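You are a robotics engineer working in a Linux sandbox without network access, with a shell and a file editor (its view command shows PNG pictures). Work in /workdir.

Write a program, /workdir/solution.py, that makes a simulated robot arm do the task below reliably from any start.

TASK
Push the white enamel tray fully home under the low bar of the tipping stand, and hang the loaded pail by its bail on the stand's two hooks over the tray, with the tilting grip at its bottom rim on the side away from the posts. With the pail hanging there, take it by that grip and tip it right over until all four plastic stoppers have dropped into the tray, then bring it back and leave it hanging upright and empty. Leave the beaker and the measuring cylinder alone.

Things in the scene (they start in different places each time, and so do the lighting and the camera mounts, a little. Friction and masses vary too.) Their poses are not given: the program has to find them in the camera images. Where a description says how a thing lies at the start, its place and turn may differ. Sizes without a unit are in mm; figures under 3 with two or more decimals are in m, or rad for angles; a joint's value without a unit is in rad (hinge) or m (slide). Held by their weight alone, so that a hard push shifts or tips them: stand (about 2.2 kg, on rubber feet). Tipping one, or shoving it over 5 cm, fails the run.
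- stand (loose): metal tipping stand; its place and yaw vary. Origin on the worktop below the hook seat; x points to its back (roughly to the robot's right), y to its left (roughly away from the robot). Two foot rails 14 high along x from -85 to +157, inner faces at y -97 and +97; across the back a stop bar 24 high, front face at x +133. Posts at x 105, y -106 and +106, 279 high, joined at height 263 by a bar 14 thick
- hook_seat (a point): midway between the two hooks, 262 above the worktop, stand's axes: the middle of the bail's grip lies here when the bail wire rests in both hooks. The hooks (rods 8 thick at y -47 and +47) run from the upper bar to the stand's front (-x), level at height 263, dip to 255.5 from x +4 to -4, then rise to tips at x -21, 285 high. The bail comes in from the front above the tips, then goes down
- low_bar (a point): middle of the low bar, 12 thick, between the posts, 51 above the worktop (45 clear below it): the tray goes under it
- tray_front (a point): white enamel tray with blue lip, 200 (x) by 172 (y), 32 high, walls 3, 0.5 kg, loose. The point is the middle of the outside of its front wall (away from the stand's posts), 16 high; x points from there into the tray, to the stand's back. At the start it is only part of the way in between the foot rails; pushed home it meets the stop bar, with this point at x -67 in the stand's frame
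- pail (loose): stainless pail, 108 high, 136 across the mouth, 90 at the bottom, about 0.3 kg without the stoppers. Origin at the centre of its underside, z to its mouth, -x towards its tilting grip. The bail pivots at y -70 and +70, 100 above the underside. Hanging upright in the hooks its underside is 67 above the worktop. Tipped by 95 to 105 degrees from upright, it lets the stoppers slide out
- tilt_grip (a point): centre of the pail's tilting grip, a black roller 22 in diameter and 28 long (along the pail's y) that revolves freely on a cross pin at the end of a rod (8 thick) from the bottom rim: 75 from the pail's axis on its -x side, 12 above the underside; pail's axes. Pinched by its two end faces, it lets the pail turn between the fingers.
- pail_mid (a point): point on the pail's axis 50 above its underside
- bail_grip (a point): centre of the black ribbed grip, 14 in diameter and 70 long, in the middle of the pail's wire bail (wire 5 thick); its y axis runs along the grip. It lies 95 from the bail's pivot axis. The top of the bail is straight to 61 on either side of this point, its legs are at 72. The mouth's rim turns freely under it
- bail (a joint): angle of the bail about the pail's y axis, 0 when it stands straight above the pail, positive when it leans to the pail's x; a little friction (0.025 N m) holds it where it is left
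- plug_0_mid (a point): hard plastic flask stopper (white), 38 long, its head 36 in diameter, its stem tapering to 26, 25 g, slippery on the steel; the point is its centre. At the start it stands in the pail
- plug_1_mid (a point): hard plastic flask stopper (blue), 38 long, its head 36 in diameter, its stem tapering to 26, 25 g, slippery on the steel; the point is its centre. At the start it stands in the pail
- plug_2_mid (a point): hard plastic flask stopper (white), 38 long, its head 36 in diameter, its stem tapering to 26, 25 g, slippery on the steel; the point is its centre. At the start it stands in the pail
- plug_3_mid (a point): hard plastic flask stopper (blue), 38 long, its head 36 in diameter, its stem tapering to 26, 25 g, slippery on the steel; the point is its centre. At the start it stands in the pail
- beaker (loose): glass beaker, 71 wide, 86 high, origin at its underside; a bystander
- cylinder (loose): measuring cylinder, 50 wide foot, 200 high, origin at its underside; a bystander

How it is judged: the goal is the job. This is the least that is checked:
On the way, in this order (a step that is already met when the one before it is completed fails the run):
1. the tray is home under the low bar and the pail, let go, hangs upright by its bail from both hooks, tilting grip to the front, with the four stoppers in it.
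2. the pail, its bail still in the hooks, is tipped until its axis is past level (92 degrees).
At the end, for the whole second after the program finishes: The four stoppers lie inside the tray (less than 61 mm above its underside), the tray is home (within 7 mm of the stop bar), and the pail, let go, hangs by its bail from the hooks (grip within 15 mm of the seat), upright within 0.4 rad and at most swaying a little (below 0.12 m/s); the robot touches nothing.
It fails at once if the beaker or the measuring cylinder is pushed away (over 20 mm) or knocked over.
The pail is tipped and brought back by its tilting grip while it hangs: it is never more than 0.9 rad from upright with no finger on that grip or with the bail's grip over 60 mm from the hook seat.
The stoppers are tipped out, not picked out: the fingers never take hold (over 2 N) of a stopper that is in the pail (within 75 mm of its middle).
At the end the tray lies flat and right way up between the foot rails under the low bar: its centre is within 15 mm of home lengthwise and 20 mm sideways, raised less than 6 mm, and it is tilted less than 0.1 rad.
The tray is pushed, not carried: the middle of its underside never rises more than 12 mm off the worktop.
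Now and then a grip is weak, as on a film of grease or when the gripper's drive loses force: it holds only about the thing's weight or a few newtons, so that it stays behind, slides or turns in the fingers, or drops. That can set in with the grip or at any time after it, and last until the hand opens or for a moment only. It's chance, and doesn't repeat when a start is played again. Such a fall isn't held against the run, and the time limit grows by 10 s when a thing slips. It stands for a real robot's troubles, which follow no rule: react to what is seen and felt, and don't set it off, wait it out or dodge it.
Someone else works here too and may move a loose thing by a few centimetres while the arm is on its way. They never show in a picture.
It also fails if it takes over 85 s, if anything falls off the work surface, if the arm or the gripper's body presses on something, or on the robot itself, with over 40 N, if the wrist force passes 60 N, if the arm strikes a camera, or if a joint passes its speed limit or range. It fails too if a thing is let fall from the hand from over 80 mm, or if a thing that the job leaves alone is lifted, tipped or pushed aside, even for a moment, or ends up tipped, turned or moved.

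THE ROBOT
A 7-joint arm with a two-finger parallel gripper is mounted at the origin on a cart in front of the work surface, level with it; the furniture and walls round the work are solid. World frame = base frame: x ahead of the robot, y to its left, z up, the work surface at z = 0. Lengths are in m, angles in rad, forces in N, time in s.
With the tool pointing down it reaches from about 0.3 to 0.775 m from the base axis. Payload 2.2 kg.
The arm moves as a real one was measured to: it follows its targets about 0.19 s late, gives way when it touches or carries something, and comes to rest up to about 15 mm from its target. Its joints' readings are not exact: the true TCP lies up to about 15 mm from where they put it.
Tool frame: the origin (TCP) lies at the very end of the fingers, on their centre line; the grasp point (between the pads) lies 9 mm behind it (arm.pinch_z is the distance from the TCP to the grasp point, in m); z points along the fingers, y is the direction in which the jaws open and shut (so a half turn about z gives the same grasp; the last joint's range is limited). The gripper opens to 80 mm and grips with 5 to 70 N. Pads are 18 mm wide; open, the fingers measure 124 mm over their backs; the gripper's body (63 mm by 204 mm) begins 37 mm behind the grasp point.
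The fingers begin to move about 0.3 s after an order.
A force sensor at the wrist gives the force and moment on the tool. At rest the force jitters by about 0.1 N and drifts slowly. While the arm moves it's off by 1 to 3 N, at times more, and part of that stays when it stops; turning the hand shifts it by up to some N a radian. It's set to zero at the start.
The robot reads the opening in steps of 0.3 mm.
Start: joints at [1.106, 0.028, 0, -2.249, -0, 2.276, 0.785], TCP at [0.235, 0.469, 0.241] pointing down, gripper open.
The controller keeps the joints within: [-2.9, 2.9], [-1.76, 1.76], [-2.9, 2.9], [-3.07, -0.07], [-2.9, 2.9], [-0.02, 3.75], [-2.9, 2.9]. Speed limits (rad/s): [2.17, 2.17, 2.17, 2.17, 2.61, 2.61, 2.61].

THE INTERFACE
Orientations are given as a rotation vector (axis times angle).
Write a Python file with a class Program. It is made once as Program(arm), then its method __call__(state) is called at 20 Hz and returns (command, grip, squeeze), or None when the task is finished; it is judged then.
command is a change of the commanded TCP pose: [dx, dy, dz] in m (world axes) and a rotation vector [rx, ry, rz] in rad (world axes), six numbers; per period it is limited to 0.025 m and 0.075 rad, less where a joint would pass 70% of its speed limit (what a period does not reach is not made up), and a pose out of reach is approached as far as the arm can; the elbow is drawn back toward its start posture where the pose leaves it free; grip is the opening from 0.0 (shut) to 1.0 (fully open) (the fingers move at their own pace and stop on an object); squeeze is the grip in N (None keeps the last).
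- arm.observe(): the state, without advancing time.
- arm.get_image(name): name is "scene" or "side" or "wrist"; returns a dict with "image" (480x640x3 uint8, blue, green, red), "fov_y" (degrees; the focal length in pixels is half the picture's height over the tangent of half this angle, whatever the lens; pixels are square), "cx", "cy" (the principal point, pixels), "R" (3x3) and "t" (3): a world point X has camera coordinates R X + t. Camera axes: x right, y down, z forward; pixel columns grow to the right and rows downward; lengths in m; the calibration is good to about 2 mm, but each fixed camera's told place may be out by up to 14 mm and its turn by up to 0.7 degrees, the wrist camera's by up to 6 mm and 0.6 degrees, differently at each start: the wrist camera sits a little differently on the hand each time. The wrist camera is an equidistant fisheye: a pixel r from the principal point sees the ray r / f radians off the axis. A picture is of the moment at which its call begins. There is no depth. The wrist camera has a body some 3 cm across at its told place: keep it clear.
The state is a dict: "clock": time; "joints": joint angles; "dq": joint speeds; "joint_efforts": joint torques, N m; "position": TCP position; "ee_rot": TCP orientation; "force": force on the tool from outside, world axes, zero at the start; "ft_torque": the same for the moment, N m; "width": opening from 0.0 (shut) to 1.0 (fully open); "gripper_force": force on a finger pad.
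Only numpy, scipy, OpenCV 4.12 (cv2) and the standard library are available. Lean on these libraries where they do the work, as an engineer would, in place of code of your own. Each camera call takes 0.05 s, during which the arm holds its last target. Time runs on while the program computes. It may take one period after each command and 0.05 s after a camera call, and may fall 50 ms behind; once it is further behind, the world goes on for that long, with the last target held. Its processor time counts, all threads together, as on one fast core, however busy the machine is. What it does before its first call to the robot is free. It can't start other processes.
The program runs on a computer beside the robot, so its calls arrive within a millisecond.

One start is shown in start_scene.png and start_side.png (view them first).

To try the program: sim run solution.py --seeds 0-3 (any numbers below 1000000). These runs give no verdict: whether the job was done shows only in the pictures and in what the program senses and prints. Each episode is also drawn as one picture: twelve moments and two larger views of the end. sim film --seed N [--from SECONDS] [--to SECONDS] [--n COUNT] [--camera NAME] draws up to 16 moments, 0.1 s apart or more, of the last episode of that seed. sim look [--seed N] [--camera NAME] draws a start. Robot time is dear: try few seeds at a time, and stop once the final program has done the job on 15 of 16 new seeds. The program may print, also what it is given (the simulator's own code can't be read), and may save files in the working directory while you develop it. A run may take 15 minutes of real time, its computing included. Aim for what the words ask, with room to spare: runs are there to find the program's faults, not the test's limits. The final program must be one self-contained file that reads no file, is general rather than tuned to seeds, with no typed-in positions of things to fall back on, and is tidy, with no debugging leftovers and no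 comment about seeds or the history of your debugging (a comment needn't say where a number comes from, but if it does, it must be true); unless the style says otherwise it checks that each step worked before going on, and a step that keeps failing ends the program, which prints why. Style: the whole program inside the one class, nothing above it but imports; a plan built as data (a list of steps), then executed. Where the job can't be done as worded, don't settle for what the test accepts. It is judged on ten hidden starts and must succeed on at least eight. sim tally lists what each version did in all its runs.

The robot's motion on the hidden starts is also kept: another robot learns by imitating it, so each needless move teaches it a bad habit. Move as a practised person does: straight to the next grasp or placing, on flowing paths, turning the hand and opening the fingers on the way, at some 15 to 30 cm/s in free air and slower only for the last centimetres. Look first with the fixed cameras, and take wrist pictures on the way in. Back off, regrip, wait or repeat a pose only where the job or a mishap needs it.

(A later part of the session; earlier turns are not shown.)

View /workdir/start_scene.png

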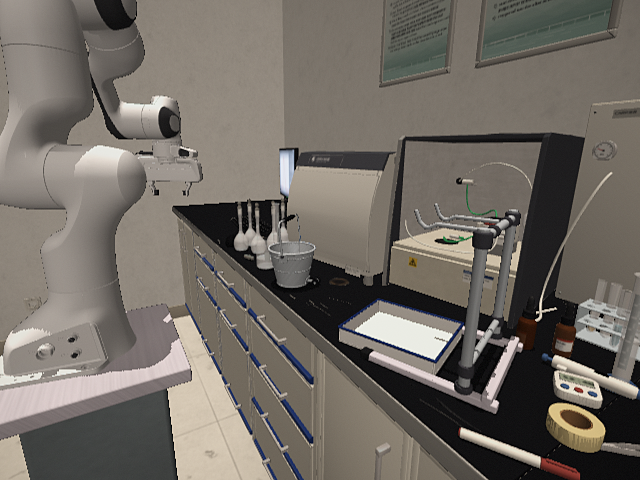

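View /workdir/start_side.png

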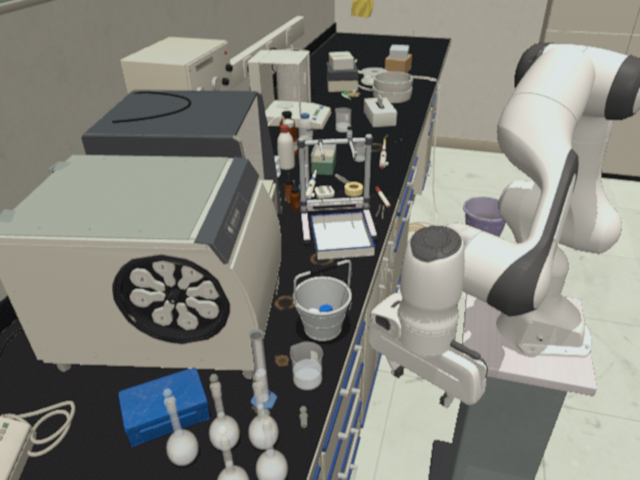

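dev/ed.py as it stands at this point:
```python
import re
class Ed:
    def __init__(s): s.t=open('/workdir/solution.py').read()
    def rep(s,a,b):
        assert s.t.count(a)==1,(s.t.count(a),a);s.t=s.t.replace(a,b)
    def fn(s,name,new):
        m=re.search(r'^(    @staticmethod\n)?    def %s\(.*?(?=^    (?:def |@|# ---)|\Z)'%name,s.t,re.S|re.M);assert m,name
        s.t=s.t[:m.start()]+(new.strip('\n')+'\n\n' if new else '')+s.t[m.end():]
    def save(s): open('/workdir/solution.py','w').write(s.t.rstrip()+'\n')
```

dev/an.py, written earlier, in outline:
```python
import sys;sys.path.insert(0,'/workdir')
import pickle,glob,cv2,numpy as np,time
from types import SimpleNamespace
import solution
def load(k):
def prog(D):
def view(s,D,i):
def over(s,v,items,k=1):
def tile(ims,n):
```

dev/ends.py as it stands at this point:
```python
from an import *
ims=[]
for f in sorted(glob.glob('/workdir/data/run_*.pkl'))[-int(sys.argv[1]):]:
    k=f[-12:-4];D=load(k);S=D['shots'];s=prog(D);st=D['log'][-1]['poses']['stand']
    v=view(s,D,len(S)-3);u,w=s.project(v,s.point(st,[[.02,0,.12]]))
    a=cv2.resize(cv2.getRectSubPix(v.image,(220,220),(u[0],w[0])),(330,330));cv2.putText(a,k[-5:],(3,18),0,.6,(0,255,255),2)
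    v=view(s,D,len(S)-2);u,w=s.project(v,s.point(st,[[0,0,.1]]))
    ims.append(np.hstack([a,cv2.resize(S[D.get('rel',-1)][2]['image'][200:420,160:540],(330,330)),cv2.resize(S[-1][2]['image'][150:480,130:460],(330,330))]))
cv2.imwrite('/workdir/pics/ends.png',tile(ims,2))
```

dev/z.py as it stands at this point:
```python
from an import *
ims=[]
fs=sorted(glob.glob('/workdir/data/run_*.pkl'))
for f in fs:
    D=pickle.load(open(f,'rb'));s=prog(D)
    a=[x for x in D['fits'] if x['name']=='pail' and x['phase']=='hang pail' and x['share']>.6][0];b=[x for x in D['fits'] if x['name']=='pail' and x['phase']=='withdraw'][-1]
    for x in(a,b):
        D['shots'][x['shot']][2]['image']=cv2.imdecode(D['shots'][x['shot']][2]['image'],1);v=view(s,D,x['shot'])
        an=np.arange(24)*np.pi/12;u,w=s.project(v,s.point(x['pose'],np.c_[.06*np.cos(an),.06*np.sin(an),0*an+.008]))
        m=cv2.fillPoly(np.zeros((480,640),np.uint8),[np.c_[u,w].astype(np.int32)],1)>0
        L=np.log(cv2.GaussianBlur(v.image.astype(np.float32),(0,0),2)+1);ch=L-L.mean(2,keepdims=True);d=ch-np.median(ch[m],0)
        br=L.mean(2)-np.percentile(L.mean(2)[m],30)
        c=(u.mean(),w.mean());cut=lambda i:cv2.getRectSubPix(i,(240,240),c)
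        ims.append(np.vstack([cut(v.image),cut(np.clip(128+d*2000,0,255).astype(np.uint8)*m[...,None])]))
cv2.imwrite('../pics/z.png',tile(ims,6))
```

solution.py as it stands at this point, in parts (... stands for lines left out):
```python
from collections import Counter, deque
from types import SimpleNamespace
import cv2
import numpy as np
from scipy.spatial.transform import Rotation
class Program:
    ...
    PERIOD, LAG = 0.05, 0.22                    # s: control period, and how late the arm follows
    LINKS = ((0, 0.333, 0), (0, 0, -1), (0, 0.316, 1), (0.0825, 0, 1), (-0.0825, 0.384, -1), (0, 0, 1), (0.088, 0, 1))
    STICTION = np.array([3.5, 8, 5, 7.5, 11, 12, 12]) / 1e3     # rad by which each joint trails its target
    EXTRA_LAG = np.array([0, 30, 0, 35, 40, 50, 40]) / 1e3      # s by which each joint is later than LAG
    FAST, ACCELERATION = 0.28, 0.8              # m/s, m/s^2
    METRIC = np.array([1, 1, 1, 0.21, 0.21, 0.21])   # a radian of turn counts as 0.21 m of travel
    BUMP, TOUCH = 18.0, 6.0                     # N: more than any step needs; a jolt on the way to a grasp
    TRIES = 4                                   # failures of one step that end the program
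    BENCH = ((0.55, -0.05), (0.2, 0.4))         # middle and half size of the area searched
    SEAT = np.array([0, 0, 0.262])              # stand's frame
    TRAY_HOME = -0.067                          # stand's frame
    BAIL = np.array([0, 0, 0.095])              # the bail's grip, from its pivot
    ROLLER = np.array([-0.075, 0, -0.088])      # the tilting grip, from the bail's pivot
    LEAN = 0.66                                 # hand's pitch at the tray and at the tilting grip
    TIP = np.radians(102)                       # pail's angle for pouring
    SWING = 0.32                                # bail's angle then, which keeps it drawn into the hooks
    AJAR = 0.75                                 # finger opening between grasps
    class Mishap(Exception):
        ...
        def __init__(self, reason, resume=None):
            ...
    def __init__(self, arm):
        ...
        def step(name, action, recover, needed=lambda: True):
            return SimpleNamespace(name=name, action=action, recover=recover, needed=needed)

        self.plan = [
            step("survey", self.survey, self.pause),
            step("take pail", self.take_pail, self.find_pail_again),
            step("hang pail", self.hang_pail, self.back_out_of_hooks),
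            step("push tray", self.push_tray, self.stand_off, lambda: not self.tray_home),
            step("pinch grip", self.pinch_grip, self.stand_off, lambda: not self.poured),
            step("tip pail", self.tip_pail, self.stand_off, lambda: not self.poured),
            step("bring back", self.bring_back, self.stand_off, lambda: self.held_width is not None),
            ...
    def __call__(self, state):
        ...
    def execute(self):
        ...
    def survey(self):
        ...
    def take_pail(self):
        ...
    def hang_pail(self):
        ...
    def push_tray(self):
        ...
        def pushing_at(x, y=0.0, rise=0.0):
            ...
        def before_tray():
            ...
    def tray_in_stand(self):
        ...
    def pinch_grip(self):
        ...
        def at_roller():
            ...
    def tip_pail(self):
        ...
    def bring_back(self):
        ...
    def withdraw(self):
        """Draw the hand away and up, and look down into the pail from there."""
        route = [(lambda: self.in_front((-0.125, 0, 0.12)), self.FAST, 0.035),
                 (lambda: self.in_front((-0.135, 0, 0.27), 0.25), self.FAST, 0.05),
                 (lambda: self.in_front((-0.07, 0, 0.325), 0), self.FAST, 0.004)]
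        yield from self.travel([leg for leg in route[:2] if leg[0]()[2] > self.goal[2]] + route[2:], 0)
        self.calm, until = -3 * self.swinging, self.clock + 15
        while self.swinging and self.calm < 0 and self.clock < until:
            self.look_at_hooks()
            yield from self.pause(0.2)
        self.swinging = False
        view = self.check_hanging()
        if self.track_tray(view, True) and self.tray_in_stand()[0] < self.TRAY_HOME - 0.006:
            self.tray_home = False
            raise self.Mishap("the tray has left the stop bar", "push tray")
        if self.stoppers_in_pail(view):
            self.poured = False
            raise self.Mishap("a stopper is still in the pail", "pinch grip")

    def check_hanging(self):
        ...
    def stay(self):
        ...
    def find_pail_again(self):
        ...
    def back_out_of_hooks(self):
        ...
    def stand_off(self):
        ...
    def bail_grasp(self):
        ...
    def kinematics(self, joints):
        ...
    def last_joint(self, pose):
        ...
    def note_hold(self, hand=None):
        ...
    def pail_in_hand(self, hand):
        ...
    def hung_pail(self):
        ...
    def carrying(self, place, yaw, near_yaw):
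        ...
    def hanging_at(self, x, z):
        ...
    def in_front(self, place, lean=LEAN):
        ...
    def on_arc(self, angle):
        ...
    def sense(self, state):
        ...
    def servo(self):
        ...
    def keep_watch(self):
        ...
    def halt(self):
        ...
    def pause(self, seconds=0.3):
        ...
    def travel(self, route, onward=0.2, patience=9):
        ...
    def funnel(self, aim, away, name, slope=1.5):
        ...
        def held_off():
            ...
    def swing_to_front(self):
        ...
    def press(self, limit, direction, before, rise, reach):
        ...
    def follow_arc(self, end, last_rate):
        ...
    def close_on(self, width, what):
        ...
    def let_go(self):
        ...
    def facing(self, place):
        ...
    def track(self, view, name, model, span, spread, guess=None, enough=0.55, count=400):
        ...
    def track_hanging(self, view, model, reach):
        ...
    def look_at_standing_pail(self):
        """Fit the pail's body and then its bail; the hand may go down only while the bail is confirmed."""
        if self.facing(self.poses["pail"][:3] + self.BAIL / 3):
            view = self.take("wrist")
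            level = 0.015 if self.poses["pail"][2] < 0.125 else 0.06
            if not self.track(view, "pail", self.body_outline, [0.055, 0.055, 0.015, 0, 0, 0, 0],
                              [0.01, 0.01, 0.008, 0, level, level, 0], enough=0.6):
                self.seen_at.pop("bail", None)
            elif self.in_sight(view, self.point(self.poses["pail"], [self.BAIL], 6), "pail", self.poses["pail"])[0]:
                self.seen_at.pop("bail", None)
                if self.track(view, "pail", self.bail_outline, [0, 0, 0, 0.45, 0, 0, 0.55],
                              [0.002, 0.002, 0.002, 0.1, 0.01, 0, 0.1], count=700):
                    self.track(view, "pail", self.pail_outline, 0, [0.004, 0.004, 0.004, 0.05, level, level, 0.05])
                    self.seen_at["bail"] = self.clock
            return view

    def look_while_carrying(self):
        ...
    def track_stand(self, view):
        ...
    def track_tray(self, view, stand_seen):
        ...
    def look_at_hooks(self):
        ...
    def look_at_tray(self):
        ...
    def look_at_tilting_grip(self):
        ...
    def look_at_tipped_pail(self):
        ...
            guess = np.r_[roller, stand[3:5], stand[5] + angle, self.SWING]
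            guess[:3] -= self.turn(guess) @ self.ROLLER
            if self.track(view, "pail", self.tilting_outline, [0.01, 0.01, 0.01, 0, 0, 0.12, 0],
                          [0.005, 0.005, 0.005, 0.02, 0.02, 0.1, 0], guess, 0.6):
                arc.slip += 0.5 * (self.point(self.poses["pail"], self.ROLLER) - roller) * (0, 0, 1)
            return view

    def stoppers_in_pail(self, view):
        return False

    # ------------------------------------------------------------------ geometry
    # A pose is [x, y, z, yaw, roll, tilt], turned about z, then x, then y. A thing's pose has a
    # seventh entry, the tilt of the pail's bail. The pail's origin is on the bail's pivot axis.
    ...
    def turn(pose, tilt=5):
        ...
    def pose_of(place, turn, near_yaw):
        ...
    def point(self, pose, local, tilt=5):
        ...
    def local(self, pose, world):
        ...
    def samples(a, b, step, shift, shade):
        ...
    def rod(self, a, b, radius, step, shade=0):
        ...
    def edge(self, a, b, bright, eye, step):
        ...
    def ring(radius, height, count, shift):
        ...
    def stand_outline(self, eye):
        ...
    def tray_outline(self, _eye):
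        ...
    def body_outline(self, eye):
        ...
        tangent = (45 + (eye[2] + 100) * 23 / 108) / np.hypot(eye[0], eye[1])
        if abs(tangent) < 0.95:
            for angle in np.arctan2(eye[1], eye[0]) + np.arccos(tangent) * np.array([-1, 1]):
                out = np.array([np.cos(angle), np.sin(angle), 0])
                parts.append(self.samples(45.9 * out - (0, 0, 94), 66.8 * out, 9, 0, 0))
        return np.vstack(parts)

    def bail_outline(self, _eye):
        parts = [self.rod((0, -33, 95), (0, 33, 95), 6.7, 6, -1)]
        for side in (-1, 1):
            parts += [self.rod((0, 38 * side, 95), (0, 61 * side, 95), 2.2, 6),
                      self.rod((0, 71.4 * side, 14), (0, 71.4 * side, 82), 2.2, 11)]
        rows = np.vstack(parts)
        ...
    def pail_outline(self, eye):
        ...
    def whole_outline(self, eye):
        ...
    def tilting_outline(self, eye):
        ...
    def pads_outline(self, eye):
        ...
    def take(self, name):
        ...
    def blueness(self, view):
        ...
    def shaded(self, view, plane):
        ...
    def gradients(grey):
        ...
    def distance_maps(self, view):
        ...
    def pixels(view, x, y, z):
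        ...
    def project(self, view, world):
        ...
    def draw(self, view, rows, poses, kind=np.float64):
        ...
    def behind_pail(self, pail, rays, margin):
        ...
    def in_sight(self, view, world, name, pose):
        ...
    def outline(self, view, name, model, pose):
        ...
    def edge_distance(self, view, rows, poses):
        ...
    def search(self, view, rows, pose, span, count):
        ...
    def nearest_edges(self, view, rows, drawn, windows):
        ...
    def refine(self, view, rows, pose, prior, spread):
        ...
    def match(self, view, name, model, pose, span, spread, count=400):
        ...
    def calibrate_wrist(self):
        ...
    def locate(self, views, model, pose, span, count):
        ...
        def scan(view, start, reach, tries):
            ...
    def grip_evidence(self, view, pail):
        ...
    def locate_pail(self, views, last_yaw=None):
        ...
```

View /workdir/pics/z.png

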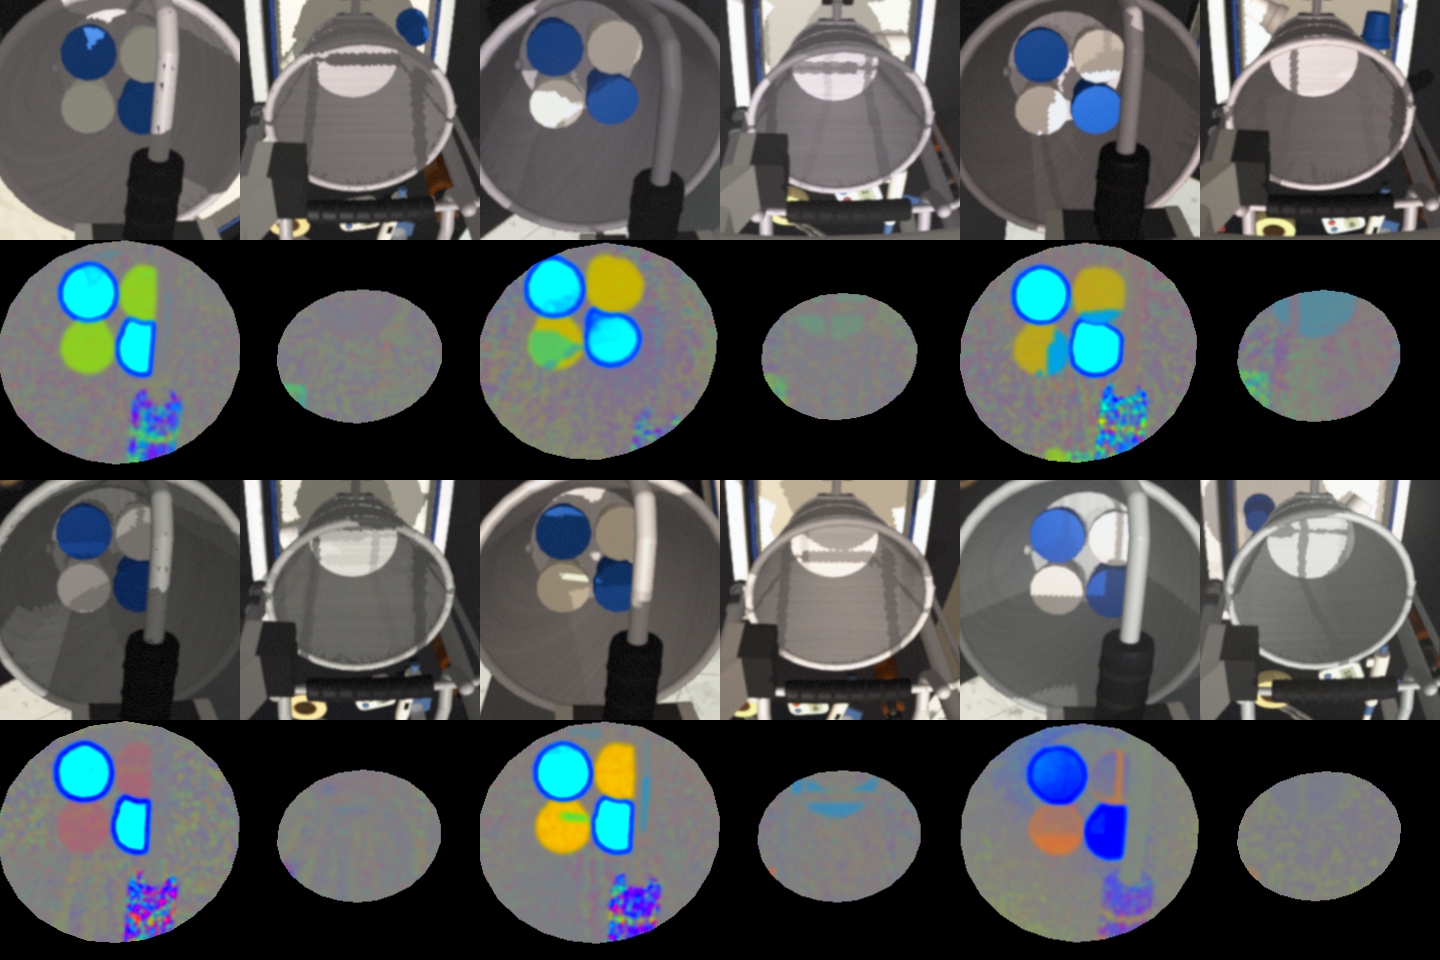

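```bash
cd /workdir; cat > dev/p5.py <<'E'
from ed import *
e=Ed()
e.fn('stoppers_in_pail','''
    def foreign_area(self, view):
        """Pixels near the bottom of the pail, seen through its mouth, whose hue is not the steel's."""
        def region(*rings):
            world = self.point(self.poses["pail"], np.vstack([self.ring(*ring, 24, 0)[:, :3] for ring in rings]))
            hull = cv2.convexHull(np.transpose(self.project(view, world)).astype(np.int32))
            return cv2.fillConvexPoly(np.zeros(view.grey.shape, np.uint8), hull, 1) > 0

        mouth = region((58, 8))
        colour = cv2.GaussianBlur(view.image.astype(np.float32), (0, 0), 2) + 1
        hue = np.log(colour[mouth] / colour[mouth].mean(1, keepdims=True))
        foreign = np.zeros(mouth.shape, np.uint8)
        foreign[mouth] = (np.linalg.norm(hue - np.median(hue, 0), axis=1) > 0.025) & (colour[mouth].max(1) < 195)
        foreign &= region((44, -100), (44, -62))
        return cv2.countNonZero(cv2.erode(foreign, np.ones((7, 7), np.uint8)))
''')
e.rep("if self.stoppers_in_pail(view):","if self.foreign_area(view) > 60:")
e.save()
E
cd dev; python3 p5.py; cat > sumy.py <<'E'
from an import *
for f in sorted(glob.glob('/workdir/data/run_*.pkl'))[-int(sys.argv[1]):]:
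    D=pickle.load(open(f,'rb'));s=prog(D);L=D['log'];F=D['fits'];o=f[-9:-4]
    def best(ph,name,model=None):
        b={}
        for x in F:
            if x['phase']==ph and x['name']==name and (model is None or x['model']==model) and x['share']>=b.get(x['shot'],x)['share']: b[x['shot']]=x
        return list(b.values())
    def area(x):
        sh=D['shots'][x['shot']][2]
        if sh['image'].ndim<3: sh['image']=cv2.imdecode(sh['image'],1)
        s.poses={'pail':x['pose']};return s.foreign_area(view(s,D,x['shot']))
    try:
        mn=lambda l:'%.2f/%.2f'%(min(x['share'] for x in l),l[-1]['share'])
        o+=' bail '+mn(best('take pail','pail','bail_outline'))+' stand '+mn(best('hang pail','stand')[1:])+' hung %.2f'%best('hang pail','pail')[-1]['share']
        x=best('hang pail','pail')[-1];st=best('hang pail','stand')[-1]['pose'];o+=' seat%s'%((s.local(st,s.point(x['pose'],s.BAIL,6))-s.SEAT)*1e3).round().astype(int)
        H=[l for l in L if l['phase']=='hang pail' and l['width']<.25];o+=' Fxy %.1f'%max(np.linalg.norm(l['force'][:2]) for l in H)
        P=[l for l in L if l['phase']=='push tray'];S=[l['poses']['stand'] for l in P];j=np.argmax([np.linalg.norm((a-b)[:3])*(l['hand'][2]<.045) for a,b,l in zip(S[1:],S,P)]);o+=' home%+.1f'%((S[j+1]-S[j])[:3]@s.turn(S[j])[:,0]*1e3)
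        r=best('pinch grip','pail');R=np.array([s.point(x['pose'],s.ROLLER) for x in r]);o+=' roller '+mn(r)+' ptp%.0f'%(np.ptp(R,axis=0).max()*1e3)
        t=best('tip pail','pail');x=t[-1];o+=' tip %.1f %.2f in%s'%(np.degrees(x['pose'][5]-x['poses']['stand'][5]),x['share'],(s.local(x['hand'],s.point(x['pose'],s.ROLLER))*1e3).round().astype(int))
        o+=' Fy %.1f'%max(abs(l['force']@s.turn(l['poses']['stand'])[:,1]) for l in L if l['phase'] in('tip pail','bring back'))
        x=best('withdraw','pail')[-1];st=L[-1]['poses']['stand'];o+=' end %.2f%s'%(x['share'],((s.local(st,s.point(x['pose'],s.BAIL,6))-s.SEAT)*1e3).round().astype(int))+' tray%s'%(s.local(st,L[-1]['poses']['tray'][:3])*1e3).round().astype(int)
        o+=' area %d/%d'%(area(best('hang pail','pail')[0]),area(x))
    except Exception as ex: o+=' ..'+repr(ex)
    print(o)
E
python3 sumy.py 6; python3 an.py l 2599 0 16 4 | cut -c1-150
```

```text
27135 bail 0.00/0.67 stand 0.74/0.84 hung 0.76 seat[2 1 2] Fxy 2.5 home+1.6 roller 0.77/0.77 ptp5 tip 102.6 0.69 in[-1  0 -2] Fy 3.1 end 0.70[-4  0  1] tray[-67   4  -1] area 6699/0
62599 bail 0.76/0.82 stand 0.00/0.79 hung 0.69 seat[ 3  0 -1] Fxy 3.2 home+1.9 roller 0.79/0.82 ptp4 tip 99.7 0.73 in[ 1  1 -1] Fy 2.4 end 0.68[-2  0 -9] tray[-67   6  -1] area 6624/0
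72934 bail 0.50/0.88 stand 0.56/0.86 hung 0.63 seat[ 4 -1 -5] Fxy 2.7 home+2.0 roller 0.84/0.85 ptp3 tip 102.3 0.67 in[-1  0 -3] Fy 3.1 end 0.80[-2 -1 -1] tray[-67   4  -2] area 3820/0
99898 bail 0.53/0.93 stand 0.00/0.80 hung 0.73 seat[ 1  0 -2] Fxy 2.3 home+2.2 roller 0.84/0.85 ptp3 tip 103.3 0.71 in[-2  0 -2] Fy 3.5 end 0.75[ 8 -9  1] tray[-53  -5  -2] area 4034/0
20973 bail 0.68/0.85 stand 0.77/0.84 hung 0.65 seat[ 3 -1 -4] Fxy 3.7 home+3.0 roller 0.84/0.89 ptp4 tip 102.3 0.76 in[ 0  1 -2] Fy 2.6 end 0.80[  7 -10   0] tray[-56  -9  -2] area 6902/0
76194 bail 0.45/0.98 stand 0.00/0.91 hung 0.80 seat[1 4 2] Fxy 3.0 home+1.4 roller 0.75/0.82 ptp9 tip 100.7 0.75 in[1 1 0] Fy 2.7 end 0.67[ 9 -6  1] tray[-56  -2   0] area 1813/0
 0.00 survey     g [-808.8 -238.7  250.8] h [-808.8 -238.7  250.8] [0. 0. 0.] trim [0. 0. 0.] F [0. 0. 0.] w 80.0 0
 0.55 take pail  g [-798.4 -233.5  251.8] h [-808.5 -238.2  250.8] [ 4.3  0.2 -0.2] trim [ 0.1 -0.3  0. ] F [-0.4 -0.6 -0.3] w 80.0 0
 0.75 take pail  g [-772.3 -220.6  254.3] h [-800.3 -229.6  249.7] [10.8  0.6 -0.5] trim [-0.7 -0.3  0.2] F [-1.2 -0.2 -0. ] w 77.9 0
 0.95 take pail  g [-743.  -206.   257.1] h [-776.4 -216.5  248.3] [13.   0.6 -0.1] trim [-1.4 -0.5  0.8] F [-0.4  0.4 -1. ] w 61.6 0
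 1.15 take pail  g [-713.8 -191.5  259.9] h [-745.8 -202.   252. ] [13.2  0.5  0. ] trim [-2.1 -0.7  1.4] F [-0.8  0.3  0.6] w 60.1 0
 1.35 take pail  g [-684.6 -177.   262.8] h [-715.6 -188.8  256.6] [13.3  0.5 -0. ] trim [-2.6 -0.7  1.9] F [-0.5  0.5 -0.2] w 60.1 0
 1.55 take pail  g [-655.4 -162.5  265.6] h [-686.1 -175.7  260.1] [13.4  0.4 -0.1] trim [-3.  -0.6  2.2] F [-0.4 -0.  -0.4] w 60.1 0
 1.75 take pail  g [-626.1 -148.   268.4] h [-656.3 -161.9  263.3] [13.4  0.2 -0.3] trim [-3.3 -0.4  2.4] F [ 0.1  0.8 -0.2] w 60.1 0
 1.95 take pail  g [-596.9 -133.5  271.2] h [-626.3 -147.7  266.5] [13.4 -0.  -0.7] trim [-3.6 -0.1  2.7] F [-0.9  0.1  0.8] w 60.1 0
 2.15 take pail  g [-567.7 -119.   274.1] h [-596.8 -134.   269.4] [13.4  0.1 -0.9] trim [-3.8  0.2  2.8] F [-2.1  0.2  0.1] w 60.1 0
 2.35 take pail  g [-538.5 -104.5  276.9] h [-568.  -120.3  273.3] [13.4  0.7 -1.1] trim [-3.9  0.5  3. ] F [-0.8  1.3 -0.5] w 60.1 0
 2.55 take pail  g [-509.2  -90.   279.7] h [-539.5 -105.7  279.2] [13.4  1.2 -1.1] trim [-4.   0.7  2.8] F [-0.8  0.6 -0.1] w 60.1 0
 2.75 take pail  g [-480.   -75.5  282.5] h [-509.7  -94.2  282.5] [13.4  1.3 -0.8] trim [-3.8  1.   2.4] F [-1.   0.7  0.6] w 60.1 0
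 3.00 take pail  g [-450.8  -61.   285.4] h [-474.2  -79.3  283.3] [11.3  0.9 -0.6] trim [-3.3  1.4  2.2] F [-0.9  1.2 -0.4] w 60.1 0
 3.25 take pail  g [-420.4  -46.5  289.7] h [-445.9  -64.1  285.9] [ 8.3  0.4 -0.5] trim [-2.6  1.5  2.2] F [-1.   1.7 -0.3] w 60.1 0
 3.45 take pail  g [-391.4  -33.9  279.1] h [-421.8  -52.   289.4] [ 6.7 -0.1 -0.4] trim [-1.8  1.5  2.3] F [-0.6  2.2  0.2] w 60.1 0
 3.70 take pail  g [-378.   -28.9  245.5] h [-389.8  -37.8  284.3] [2.8 0.1 0.1] trim [-1.2  1.6  1.5] F [-0.5  1.1  1.4] w 60.1 0
 3.95 take pail  g [-375.7  -29.7  216.8] h [-374.4  -31.5  243.1] [-0.1 -0.2 -0.4] trim [-0.8  2.   1. ] F [-0.4  0.9 -0.4] w 60.1 0
 4.20 take pail  g [-376.1  -30.4  204.3] h [-372.5  -32.5  208.5] [-0.3 -0.7 -0.8] trim [-0.5  2.7  1.7] F [-0.3  1.4 -0.9] w 60.1 0
 4.45 take pail  g [-377.3  -30.4  200.6] h [-375.1  -32.7  199.7] [-0.1 -0.8 -0.5] trim [0.2 3.6 3.4] F [-0.7  1.3 -0.1] w 60.1 0
 4.65 take pail  g [-377.3  -30.4  200.6] h [-378.8  -32.4  199.1] [ 0.3 -0.7 -0.4] trim [1.2 3.5 4.2] F [-0.9  1.6 -0. ] w 60.1 0
 4.90 take pail  g [-377.3  -30.4  200.6] h [-379.8  -31.   199.4] [ 0.3 -0.4 -0.2] trim [1.9 2.3 4.8] F [-0.6  1.6 -0.1] w 49.3 0
 5.15 take pail  g [-377.3  -30.4  200.6] h [-377.9  -30.   199.7] [ 0.1 -0.2 -0.1] trim [1.9 1.7 5.3] F [-1.2  1.3 -0. ] w 24.6 0
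 5.40 take pail  g [-377.3  -30.4  200.6] h [-377.5  -29.7  199.7] [ 0.1 -0.2  0. ] trim [1.6 1.5 5.8] F [-1.   0.8  1.7] w 13.1 40
 5.60 hang pail  g [-377.1  -29.8  220.6] h [-377.4  -29.6  199.8] [0.  0.1 0.1] trim [1.2 1.4 6.3] F [-1.1  1.5 -4.2] w 13.1 40
 5.80 hang pail  g [-371.   -28.2  254.4] h [-376.8  -27.8  211.1] [-2.2  0.7  0.3] trim [0.7 1.3 7.3] F [-0.7  1.5 -5.8] w 13.1 40
 6.00 hang pail  g [-349.6  -25.7  271.4] h [-371.8  -25.6  248.7] [-8.   0.5  0.4] trim [0.4 1.4 8.1] F [-0.8  1.3 -4.1] w 13.1 40
 6.20 hang pail  g [-318.2  -22.7  276.2] h [-353.7  -26.1  274.7] [-12.    0.8   0.7] trim [0.2 1.2 7.8] F [-2.2  2.3 -2.9] w 13.1 40
 6.40 hang pail  g [-286.6  -19.6  280.7] h [-322.5  -29.3  276.1] [-12.7   0.6   0.5] trim [0.7 1.1 7.5] F [-0.5  1.3 -4.4] w 13.1 40
 6.60 hang pail  g [-255.1  -16.6  285.2] h [-289.2  -26.9  277.4] [-12.9   0.5   0.6] trim [1.5 1.2 7.7] F [-1.2  1.1 -4.8] w 13.1 40
 6.80 hang pail  g [-223.5  -13.5  289.7] h [-257.5  -22.   282.1] [-13.1   0.5   0.5] trim [2.2 1.4 8.1] F [-1.9  0.7 -5.1] w 13.1 40
 7.00 hang pail  g [-191.9  -10.5  294.3] h [-225.9  -17.4  287.2] [-13.2   0.6   0.4] trim [2.7 1.6 8.3] F [-0.8  1.3 -4.4] w 13.1 40
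 7.25 hang pail  g [-160.3   -7.3  298.8] h [-186.9  -12.5  292.8] [-11.3   0.5   0.2] trim [3.  1.7 8.6] F [-0.5  0.7 -4.6] w 13.1 40
 7.50 hang pail  g [-128.9   -4.   303.2] h [-154.1   -8.5  297.5] [-10.    0.3   0.2] trim [3.3 1.8 8.9] F [-0.6  0.1 -4.1] w 13.1 40
 7.70 hang pail  g [-145.     8.4  308.3] h [-172.3    4.1  303.4] [-10.2   0.2   0.3] trim [3.5 1.8 9.1] F [-1.2  1.1 -4.3] w 13.1 40
 7.95 hang pail  g [-110.4    4.3  309.2] h [-144.     6.4  308.3] [-5.   0.4  0.6] trim [3.8 1.8 9.2] F [-2.7  0.5 -4.6] w 13.1 40
 8.20 hang pail  g [-66.1  -5.  299.2] h [-95.4  -7.8 297.5] [-1.2  0.6  0.7] trim [4.  1.5 9. ] F [-0.2  0.2 -4.8] w 13.1 40
 8.45 hang pail  g [-32.9  -1.7 306.3] h [-60.   -5.1 304.4] [-1.   0.2  0.4] trim [4.4 1.3 9. ] F [-0.7 -0.3 -4.4] w 13.1 40
 8.70 hang pail  g [ -9.9  -0.1 307.2] h [-30.4  -2.  305.9] [-0.7 -0.1  0.4] trim [4.7 1.  9.2] F [-0.6  0.6 -4.5] w 13.1 40
 8.90 hang pail  g [ -1.6   0.8 290.3] h [ -9.9  -0.9 306. ] [-0.7 -0.3  0.4] trim [5.1 0.8 9.5] F [-0.8  0.9 -3.7] w 13.1 40
 9.15 hang pail  g [ -0.4   0.6 273.9] h [  0.6  -0.7 289.9] [-0.7 -0.   1. ] trim [5.5 1.2 9.4] F [-0.8  0.2 -3.3] w 13.1 40
 9.35 hang pail  g [ -0.1   0.6 267.1] h [  1.7   2.2 268.5] [-0.4  0.2  1.2] trim [ 5.2  1.9 10.5] F [-0.8  0.3 -4.7] w 13.1 40
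 9.55 hang pail  g [  0.    0.5 263.2] h [  1.6   3.  262.7] [-0.3  0.3  1.2] trim [ 5.2  1.9 10.5] F [-1.5 -0.8 -1.1] w 13.1 40
 9.75 hang pail  g [  0.    0.5 263.2] h [  1.6   3.  262.5] [-0.3  0.4  1.1] trim [ 5.2  1.9 10.5] F [-2.  -1.4  0.1] w 13.1 40
 9.95 hang pail  g [  0.    0.5 263.2] h [  1.7   3.2 262.6] [-0.3  0.5  1. ] trim [ 5.2  1.9 10.5] F [-0.3  0.1 -0.1] w 15.1 0
10.15 hang pail  g [  0.6   0.3 282.6] h [  2.4   4.4 264. ] [-0.3  0.4  0.5] trim [ 3.3  2.7 10.4] F [-0.8 -0.1 -0.9] w 33.4 0
10.40 push tray  g [ -2.9  -0.6 306.6] h [  5.2   5.  296.2] [-2.7 -0.6 -1.5] trim [1.7 3.3 9.2] F [-1.2  0.1  0.4] w 57.6 0
10.60 push tray  g [-22.3  -0.6 312.1] h [ -4.    4.7 321.6] [-7.9 -1.  -3. ] trim [0.7 3.1 6.2] F [-0.1 -0.1  0.5] w 59.8 0
10.80 push tray  g [-51.8  -0.5 302.8] h [-22.    6.2 321.5] [-11.9  -1.2  -3. ] trim [-0.2  2.5  4.2] F [0.6 0.6 0.5] w 60.1 0
11.00 push tray  g [-81.8  -0.3 292.8] h [-47.8   8.1 307.9] [-12.8  -1.2  -2.5] trim [-1.2  2.4  3.5] F [-0.8  0.8  0.3] w 60.1 0
11.20 push tray  g [-112.9   -1.7  280.7] h [-79.5   8.  293. ] [-13.   -1.2  -2.4] trim [-2.3  2.3  3.3] F [-0.1  0.2 -0.2] w 60.1 0
11.45 push tray  g [-139.9   -1.6  266.4] h [-113.8    6.8  282.6] [-11.6  -1.   -2.8] trim [-3.4  2.2  3.1] F [-0.7  0.9 -0. ] w 60.1 0
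11.70 push tray  g [-151.3   -2.5  228.4] h [-141.4    3.7  264.9] [-8.5 -0.5 -5. ] trim [-4.3  2.1  2.7] F [-0.7  0.4  0.4] w 60.1 0
11.95 push tray  g [-156.8   -3.3  186.2] h [-154.4   -3.8  221.3] [-6.3  0.1 -5.2] trim [-4.8  1.8  2.4] F [-0.6 -0.2  0.5] w 60.1 0
12.20 push tray  g [-160.2   -3.1  140.5] h [-154.4   -8.4  175.3] [-4.8  0.2 -3.6] trim [-4.5  1.6  2.7] F [-0.1  0.6  0. ] w 60.1 0
12.40 push tray  g [-162.9   -2.8   95.3] h [-159.2  -10.   139.2] [-3.9  0.2 -3.1] trim [-3.8  1.6  3. ] F [0.7 0.7 0.7] w 60.1 0
12.65 push tray  g [-167.5   -1.1   57.1] h [-168.6  -10.9   92.3] [-2.2  0.4 -2.2] trim [-2.9  1.2  3.1] F [-0.4  1.1  0.3] w 60.1 0
12.90 push tray  g [-168.8   -0.6   32.7] h [-169.2   -9.1   58.3] [-1.2  0.1 -1.4] trim [-1.6  0.6  2.9] F [0.1 0.4 0.4] w 60.1 0
13.10 push tray  g [-161.1   -0.1   22.7] h [-171.2   -5.6   39.2] [-0.7  0.1 -0.9] trim [-0.4  0.1  2. ] F [-0.5  0.5  0.1] w 60.1 0
13.30 push tray  g [-139.1   -0.    21.7] h [-165.    -3.3   26.5] [-0.4  0.3 -0.3] trim [ 0.7 -0.3  1. ] F [-1.3  0.5  0.3] w 60.1 0
13.50 push tray  g [-117.1   -0.    20.7] h [-144.1   -1.2   24.7] [-0.1  0.1  0.1] trim [ 1.1 -0.7  0.5] F [-3.3 -0.6  1. ] w 60.1 2
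13.70 push tray  g [-95.1  -0.   19.7] h [-125.8   -0.    24.3] [ 0.3 -0.   0.2] trim [ 1.4 -1.8 -0.1] F [-4.  -0.1  0.6] w 60.1 2
13.90 push tray  g [-83.3  -0.   19.3] h [-103.3    0.4   23.6] [ 0.6 -0.   0.4] trim [ 1.5 -3.  -0.8] F [-3.5  0.5  1. ] w 60.1 2
14.10 push tray  g [-78.   -0.   19.2] h [-85.8  -0.   23. ] [0.7 0.  0.6] trim [ 1.6 -3.7 -1.5] F [-3.7  0.5  1.9] w 60.1 2
14.30 push tray  g [-74.   -0.   19.2] h [-79.8   0.4  22.7] [0.6 0.  0.6] trim [ 1.6 -3.7 -1.5] F [-4.3  0.   2.3] w 60.1 2
14.50 push tray  g [-70.   -0.   19.2] h [-78.1   0.8  22.6] [ 0.5 -0.1  0.3] trim [ 1.6 -3.7 -1.5] F [-6.8 -1.   4.1] w 60.1 3
14.70 push tray  g [-66.   -0.   19.1] h [-77.7   1.2  22.7] [ 0.5 -0.2 -0.1] trim [ 1.6 -3.7 -1.5] F [-8.6 -0.6  4.2] w 60.1 4
14.90 push tray  g [-95.1  -0.   28.6] h [-79.9   1.7  22.8] [ 0.4 -0.3 -0.3] trim [ 1.6 -3.7 -1.5] F [-4.5 -1.3  2.3] w 60.1 2
15.10 push tray  g [-114.2   -0.    51.6] h [-86.4   2.7  24.3] [ 0.4 -0.2  0. ] trim [ 1.1 -3.4 -1.6] F [ 0.8  0.3 -0.3] w 60.1 0
15.30 push tray  g [-114.6    0.    78.5] h [-106.2    7.2   39. ] [ 0.  -0.2  0.4] trim [ 0.1 -2.2 -0.5] F [-1.3  1.1 -0.7] w 60.1 0
15.55 pinch grip g [-104.8   -4.9   92.9] h [-108.1    5.    79.4] [-0.2 -0.6  0.8] trim [-1.5 -1.8  0.7] F [0.2 0.5 0.9] w 60.1 0
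15.75 pinch grip g [-84.4  -4.8  83.8] h [-103.1    1.5   94.9] [-0.2 -0.6  0.7] trim [-3.5 -1.1  0.7] F [-0.6  0.7  1.5] w 60.1 0
16.00 pinch grip g [-71.3  -5.3  76.5] h [-85.6  -7.4  89.4] [-0.2 -0.   0.3] trim [-3.5 -1.3 -0.3] F [0.3 0.1 0.4] w 60.1 0
```

```bash
cd /workdir/dev; python3 an.py f 2599 7 10 | grep stand; for k in 9898 0973 6194; do python3 an.py f $k 21.3 30 | grep withdraw; done; python3 an.py f 9898 5 9 | grep stand;python3 an.py f 6194 3 9 | grep -v 'hang pail  pail'; cat > z.py <<'E'
from an import *
ims=[]
for k,sel in(('2599',lambda f:7<f['t']<8.4),('9898',lambda f:f['phase']=='withdraw'),('0973',lambda f:f['phase']=='withdraw'),('6194',lambda f:f['phase']=='withdraw')):
    D=load(k);s=prog(D);b={}
    for f in D['fits']:
        if f['name']=='stand' and sel(f) and f['share']>=b.get(f['shot'],f)['share']: b[f['shot']]=f
    for f in b.values():
        s.poses=f['poses'];s.opening=f['opening'];im=over(s,view(s,D,f['shot']),[('stand',s.stand_outline,f['pose'])]);cv2.putText(im,'%s %d %.2f'%(k,f['shot'],f['share']),(5,22),0,.7,(0,255,255),2);ims.append(im)
cv2.imwrite('../pics/z.png',tile(ims,3))
E
python3 z.py
```

View /workdir/pics/z.png

```text
 7.10  12 hang pail  stand S 0.00  594.6 -293.9    0.0 |  -81.3    0.0    0.0    0.0  11ms
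 7.40  13 hang pail  stand S 0.00  594.6 -293.9    0.0 |  -81.3    0.0    0.0    0.0   4ms
 7.70  14 hang pail  stand S 0.65  592.1 -339.1   -1.2 |  -81.5    0.3   -0.2    0.0  36ms
 8.00  15 hang pail  stand   0.56  597.8 -330.5    7.3 |  -81.9    0.8   -0.4    0.0  24ms
 8.00  15 hang pail  stand S 0.67  597.4 -325.9   12.9 |  -81.6   -0.4   -0.7    0.0  48ms
 8.30  16 hang pail  stand   0.85  596.0 -329.1    8.7 |  -81.4   -0.5   -1.9    0.0  31ms
 8.60  17 hang pail  stand   0.79  594.3 -328.0    8.1 |  -81.4   -0.6   -1.6    0.0  24ms
 8.60  17 hang pail  stand S 0.79  594.3 -328.0    8.1 |  -81.4   -0.6   -1.6    0.0  56ms
 8.90  18 hang pail  stand   0.77  593.0 -328.3    7.4 |  -81.4   -0.7   -1.6    0.0  20ms
 8.90  18 hang pail  stand S 0.77  593.0 -328.3    7.4 |  -81.4   -0.7   -1.6    0.0  28ms
23.88  42 withdraw   stand   0.19  582.9 -255.0    6.9 |  -78.0   -0.0   -1.8    0.0  28ms
23.88  42 withdraw   stand S 0.51  577.4 -275.8    9.5 |  -78.7   -0.3   -1.9    0.0  62ms
23.88  42 withdraw   pail  S 0.75  579.1 -272.6  178.4 |  -78.5   -0.2   -2.6   -6.5  40ms
23.88  42 withdraw   tray    0.49  567.6 -196.3    6.6 |  -78.7   -0.1   -1.8    0.0  16ms
23.88  42 withdraw   tray  S 0.99  570.4 -209.7    6.4 |  -78.7   -0.1   -1.9    0.0  32ms
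23.03  40 withdraw   stand   0.27  596.9 -235.9   12.0 |  -68.5    0.3   -1.6    0.0  24ms
23.03  40 withdraw   stand S 0.35  589.6 -246.3   12.3 |  -67.8    0.2   -1.7    0.0  52ms
23.03  40 withdraw   pail  S 0.80  591.7 -246.4  177.7 |  -69.4   -0.2   -2.9   -5.4  44ms
23.03  40 withdraw   tray    0.46  566.3 -175.6    6.5 |  -69.9    0.1   -1.7    0.0  16ms
23.03  40 withdraw   tray  S 1.00  570.3 -186.5    6.6 |  -69.9    0.1   -1.7    0.0  48ms
24.51  43 withdraw   stand   0.34  573.6 -287.2   14.7 |  -80.6   -0.6   -2.2    0.0  24ms
24.51  43 withdraw   stand S 0.48  575.1 -302.1   14.2 |  -81.5    0.4   -1.4    0.0  44ms
24.51  43 withdraw   pail  S 0.67  576.2 -302.0  176.8 |  -81.4    0.0   -1.1   -5.5  44ms
24.51  43 withdraw   tray    0.46  569.4 -225.7    5.8 |  -81.7    0.3   -1.8    0.0  16ms
24.51  43 withdraw   tray  S 0.95  570.9 -236.4    5.9 |  -81.7    0.3   -1.8    0.0  44ms
 5.88  12 hang pail  stand S 0.00  579.5 -252.6    0.0 |  -79.6    0.0    0.0    0.0   8ms
 6.18  13 hang pail  stand S 0.00  579.5 -252.6    0.0 |  -79.6    0.0    0.0    0.0   4ms
 6.48  14 hang pail  stand S 0.72  579.0 -269.1   12.5 |  -78.5   -0.0   -0.1    0.0  52ms
 6.78  15 hang pail  stand   0.77  576.7 -271.3   12.2 |  -78.7   -0.5   -0.5    0.0  24ms
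 6.78  15 hang pail  stand S 0.73  576.7 -271.3   12.1 |  -78.7   -0.5   -0.5    0.0  40ms
 7.08  16 hang pail  stand   0.81  575.2 -273.8    7.6 |  -78.7   -0.6   -1.6    0.0  31ms
 7.38  17 hang pail  stand   0.86  573.8 -274.5    6.9 |  -78.8   -0.7   -1.6    0.0  20ms
 7.68  18 hang pail  stand   0.87  572.4 -275.0    6.0 |  -78.8   -0.8   -1.8    0.0  24ms
 7.98  19 hang pail  stand   0.83  572.0 -274.6    5.6 |  -78.7   -0.9   -1.8    0.0  24ms
 3.11   6 take pail  pail    0.86  503.0   60.7  107.8 |  219.6    1.1    0.2   13.3   8ms
 3.11   6 take pail  pail    0.89  502.5   60.8  107.3 |  219.8    1.2    0.2   13.1  12ms
 3.11   6 take pail  pail    0.86  502.9   60.8  107.8 |  219.9    1.6    0.3   13.3  12ms
 3.41   7 take pail  pail    0.86  501.7   62.1  106.3 |  219.9    1.5    0.2   13.3   8ms
 3.41   7 take pail  pail    0.92  501.5   62.4  106.5 |  220.4    1.5    0.2   13.2   8ms
 3.41   7 take pail  pail    0.89  501.6   62.2  106.4 |  220.3    1.8    0.2   13.2  16ms
 3.71   8 take pail  pail    0.86  501.1   64.2  105.7 |  220.3    1.5    0.2   13.2   8ms
 3.71   8 take pail  pail    0.78  501.1   64.6  105.9 |  220.4    1.5    0.2   13.4  12ms
 3.71   8 take pail  pail  S 0.78  501.1   64.6  105.8 |  220.4    1.5    0.2   13.4  36ms
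 3.71   8 take pail  pail    0.82  501.1   64.3  105.8 |  220.4    1.7    0.2   13.3  12ms
 4.01   9 take pail  pail    0.87  501.0   65.0  105.8 |  220.4    1.5    0.4   13.3   9ms
 4.01   9 take pail  pail    0.87  500.9   65.2  105.8 |  220.5    1.5    0.4   13.3  12ms
 4.01   9 take pail  pail    0.87  501.0   65.1  105.8 |  220.5    1.6    0.4   13.3  16ms
 4.31  10 take pail  pail    0.83  501.1   65.0  105.8 |  220.5    1.3    0.4   13.3   8ms
 4.31  10 take pail  pail    0.90  500.9   65.3  105.8 |  220.5    1.4    0.4   13.3   8ms
 4.31  10 take pail  pail    0.88  501.1   65.1  105.9 |  220.5    1.5    0.4   13.3  16ms
 4.61  11 take pail  pail    0.90  501.1   65.0  105.8 |  220.5    1.3    0.4   13.3  12ms
 4.61  11 take pail  pail    0.98  501.2   65.5  106.1 |  220.4    1.4    0.4   13.5  12ms
 4.61  11 take pail  pail    0.92  501.1   65.0  105.9 |  220.4    1.5    0.4   13.3  16ms
 5.91  12 hang pail  stand S 0.00  579.2 -251.8    0.0 |  -81.6    0.0    0.0    0.0   4ms
 6.21  13 hang pail  stand S 0.00  579.2 -251.8    0.0 |  -81.6    0.0    0.0    0.0   4ms
 6.51  14 hang pail  stand S 0.77  580.8 -301.1   14.3 |  -81.2    0.2   -0.1    0.0  35ms
 6.81  15 hang pail  stand   0.80  578.5 -301.4   14.5 |  -81.5    0.3   -0.0    0.0  24ms
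 6.81  15 hang pail  stand S 0.79  578.4 -301.3   14.7 |  -81.5    0.3   -0.0    0.0  44ms
 7.11  16 hang pail  stand   0.82  577.0 -305.6    9.0 |  -81.6    0.1   -1.9    0.0  24ms
 7.41  17 hang pail  stand   0.88  575.6 -305.4    7.5 |  -81.6    0.1   -1.9    0.0  24ms
 7.71  18 hang pail  stand   0.77  574.2 -305.8    6.6 |  -81.6   -0.1   -1.9    0.0  31ms
 7.71  18 hang pail  stand S 0.75  574.2 -305.8    6.6 |  -81.6   -0.1   -2.0    0.0  48ms
 8.01  19 hang pail  stand   0.82  573.2 -305.2    5.9 |  -81.6   -0.2   -1.8    0.0   8ms
```

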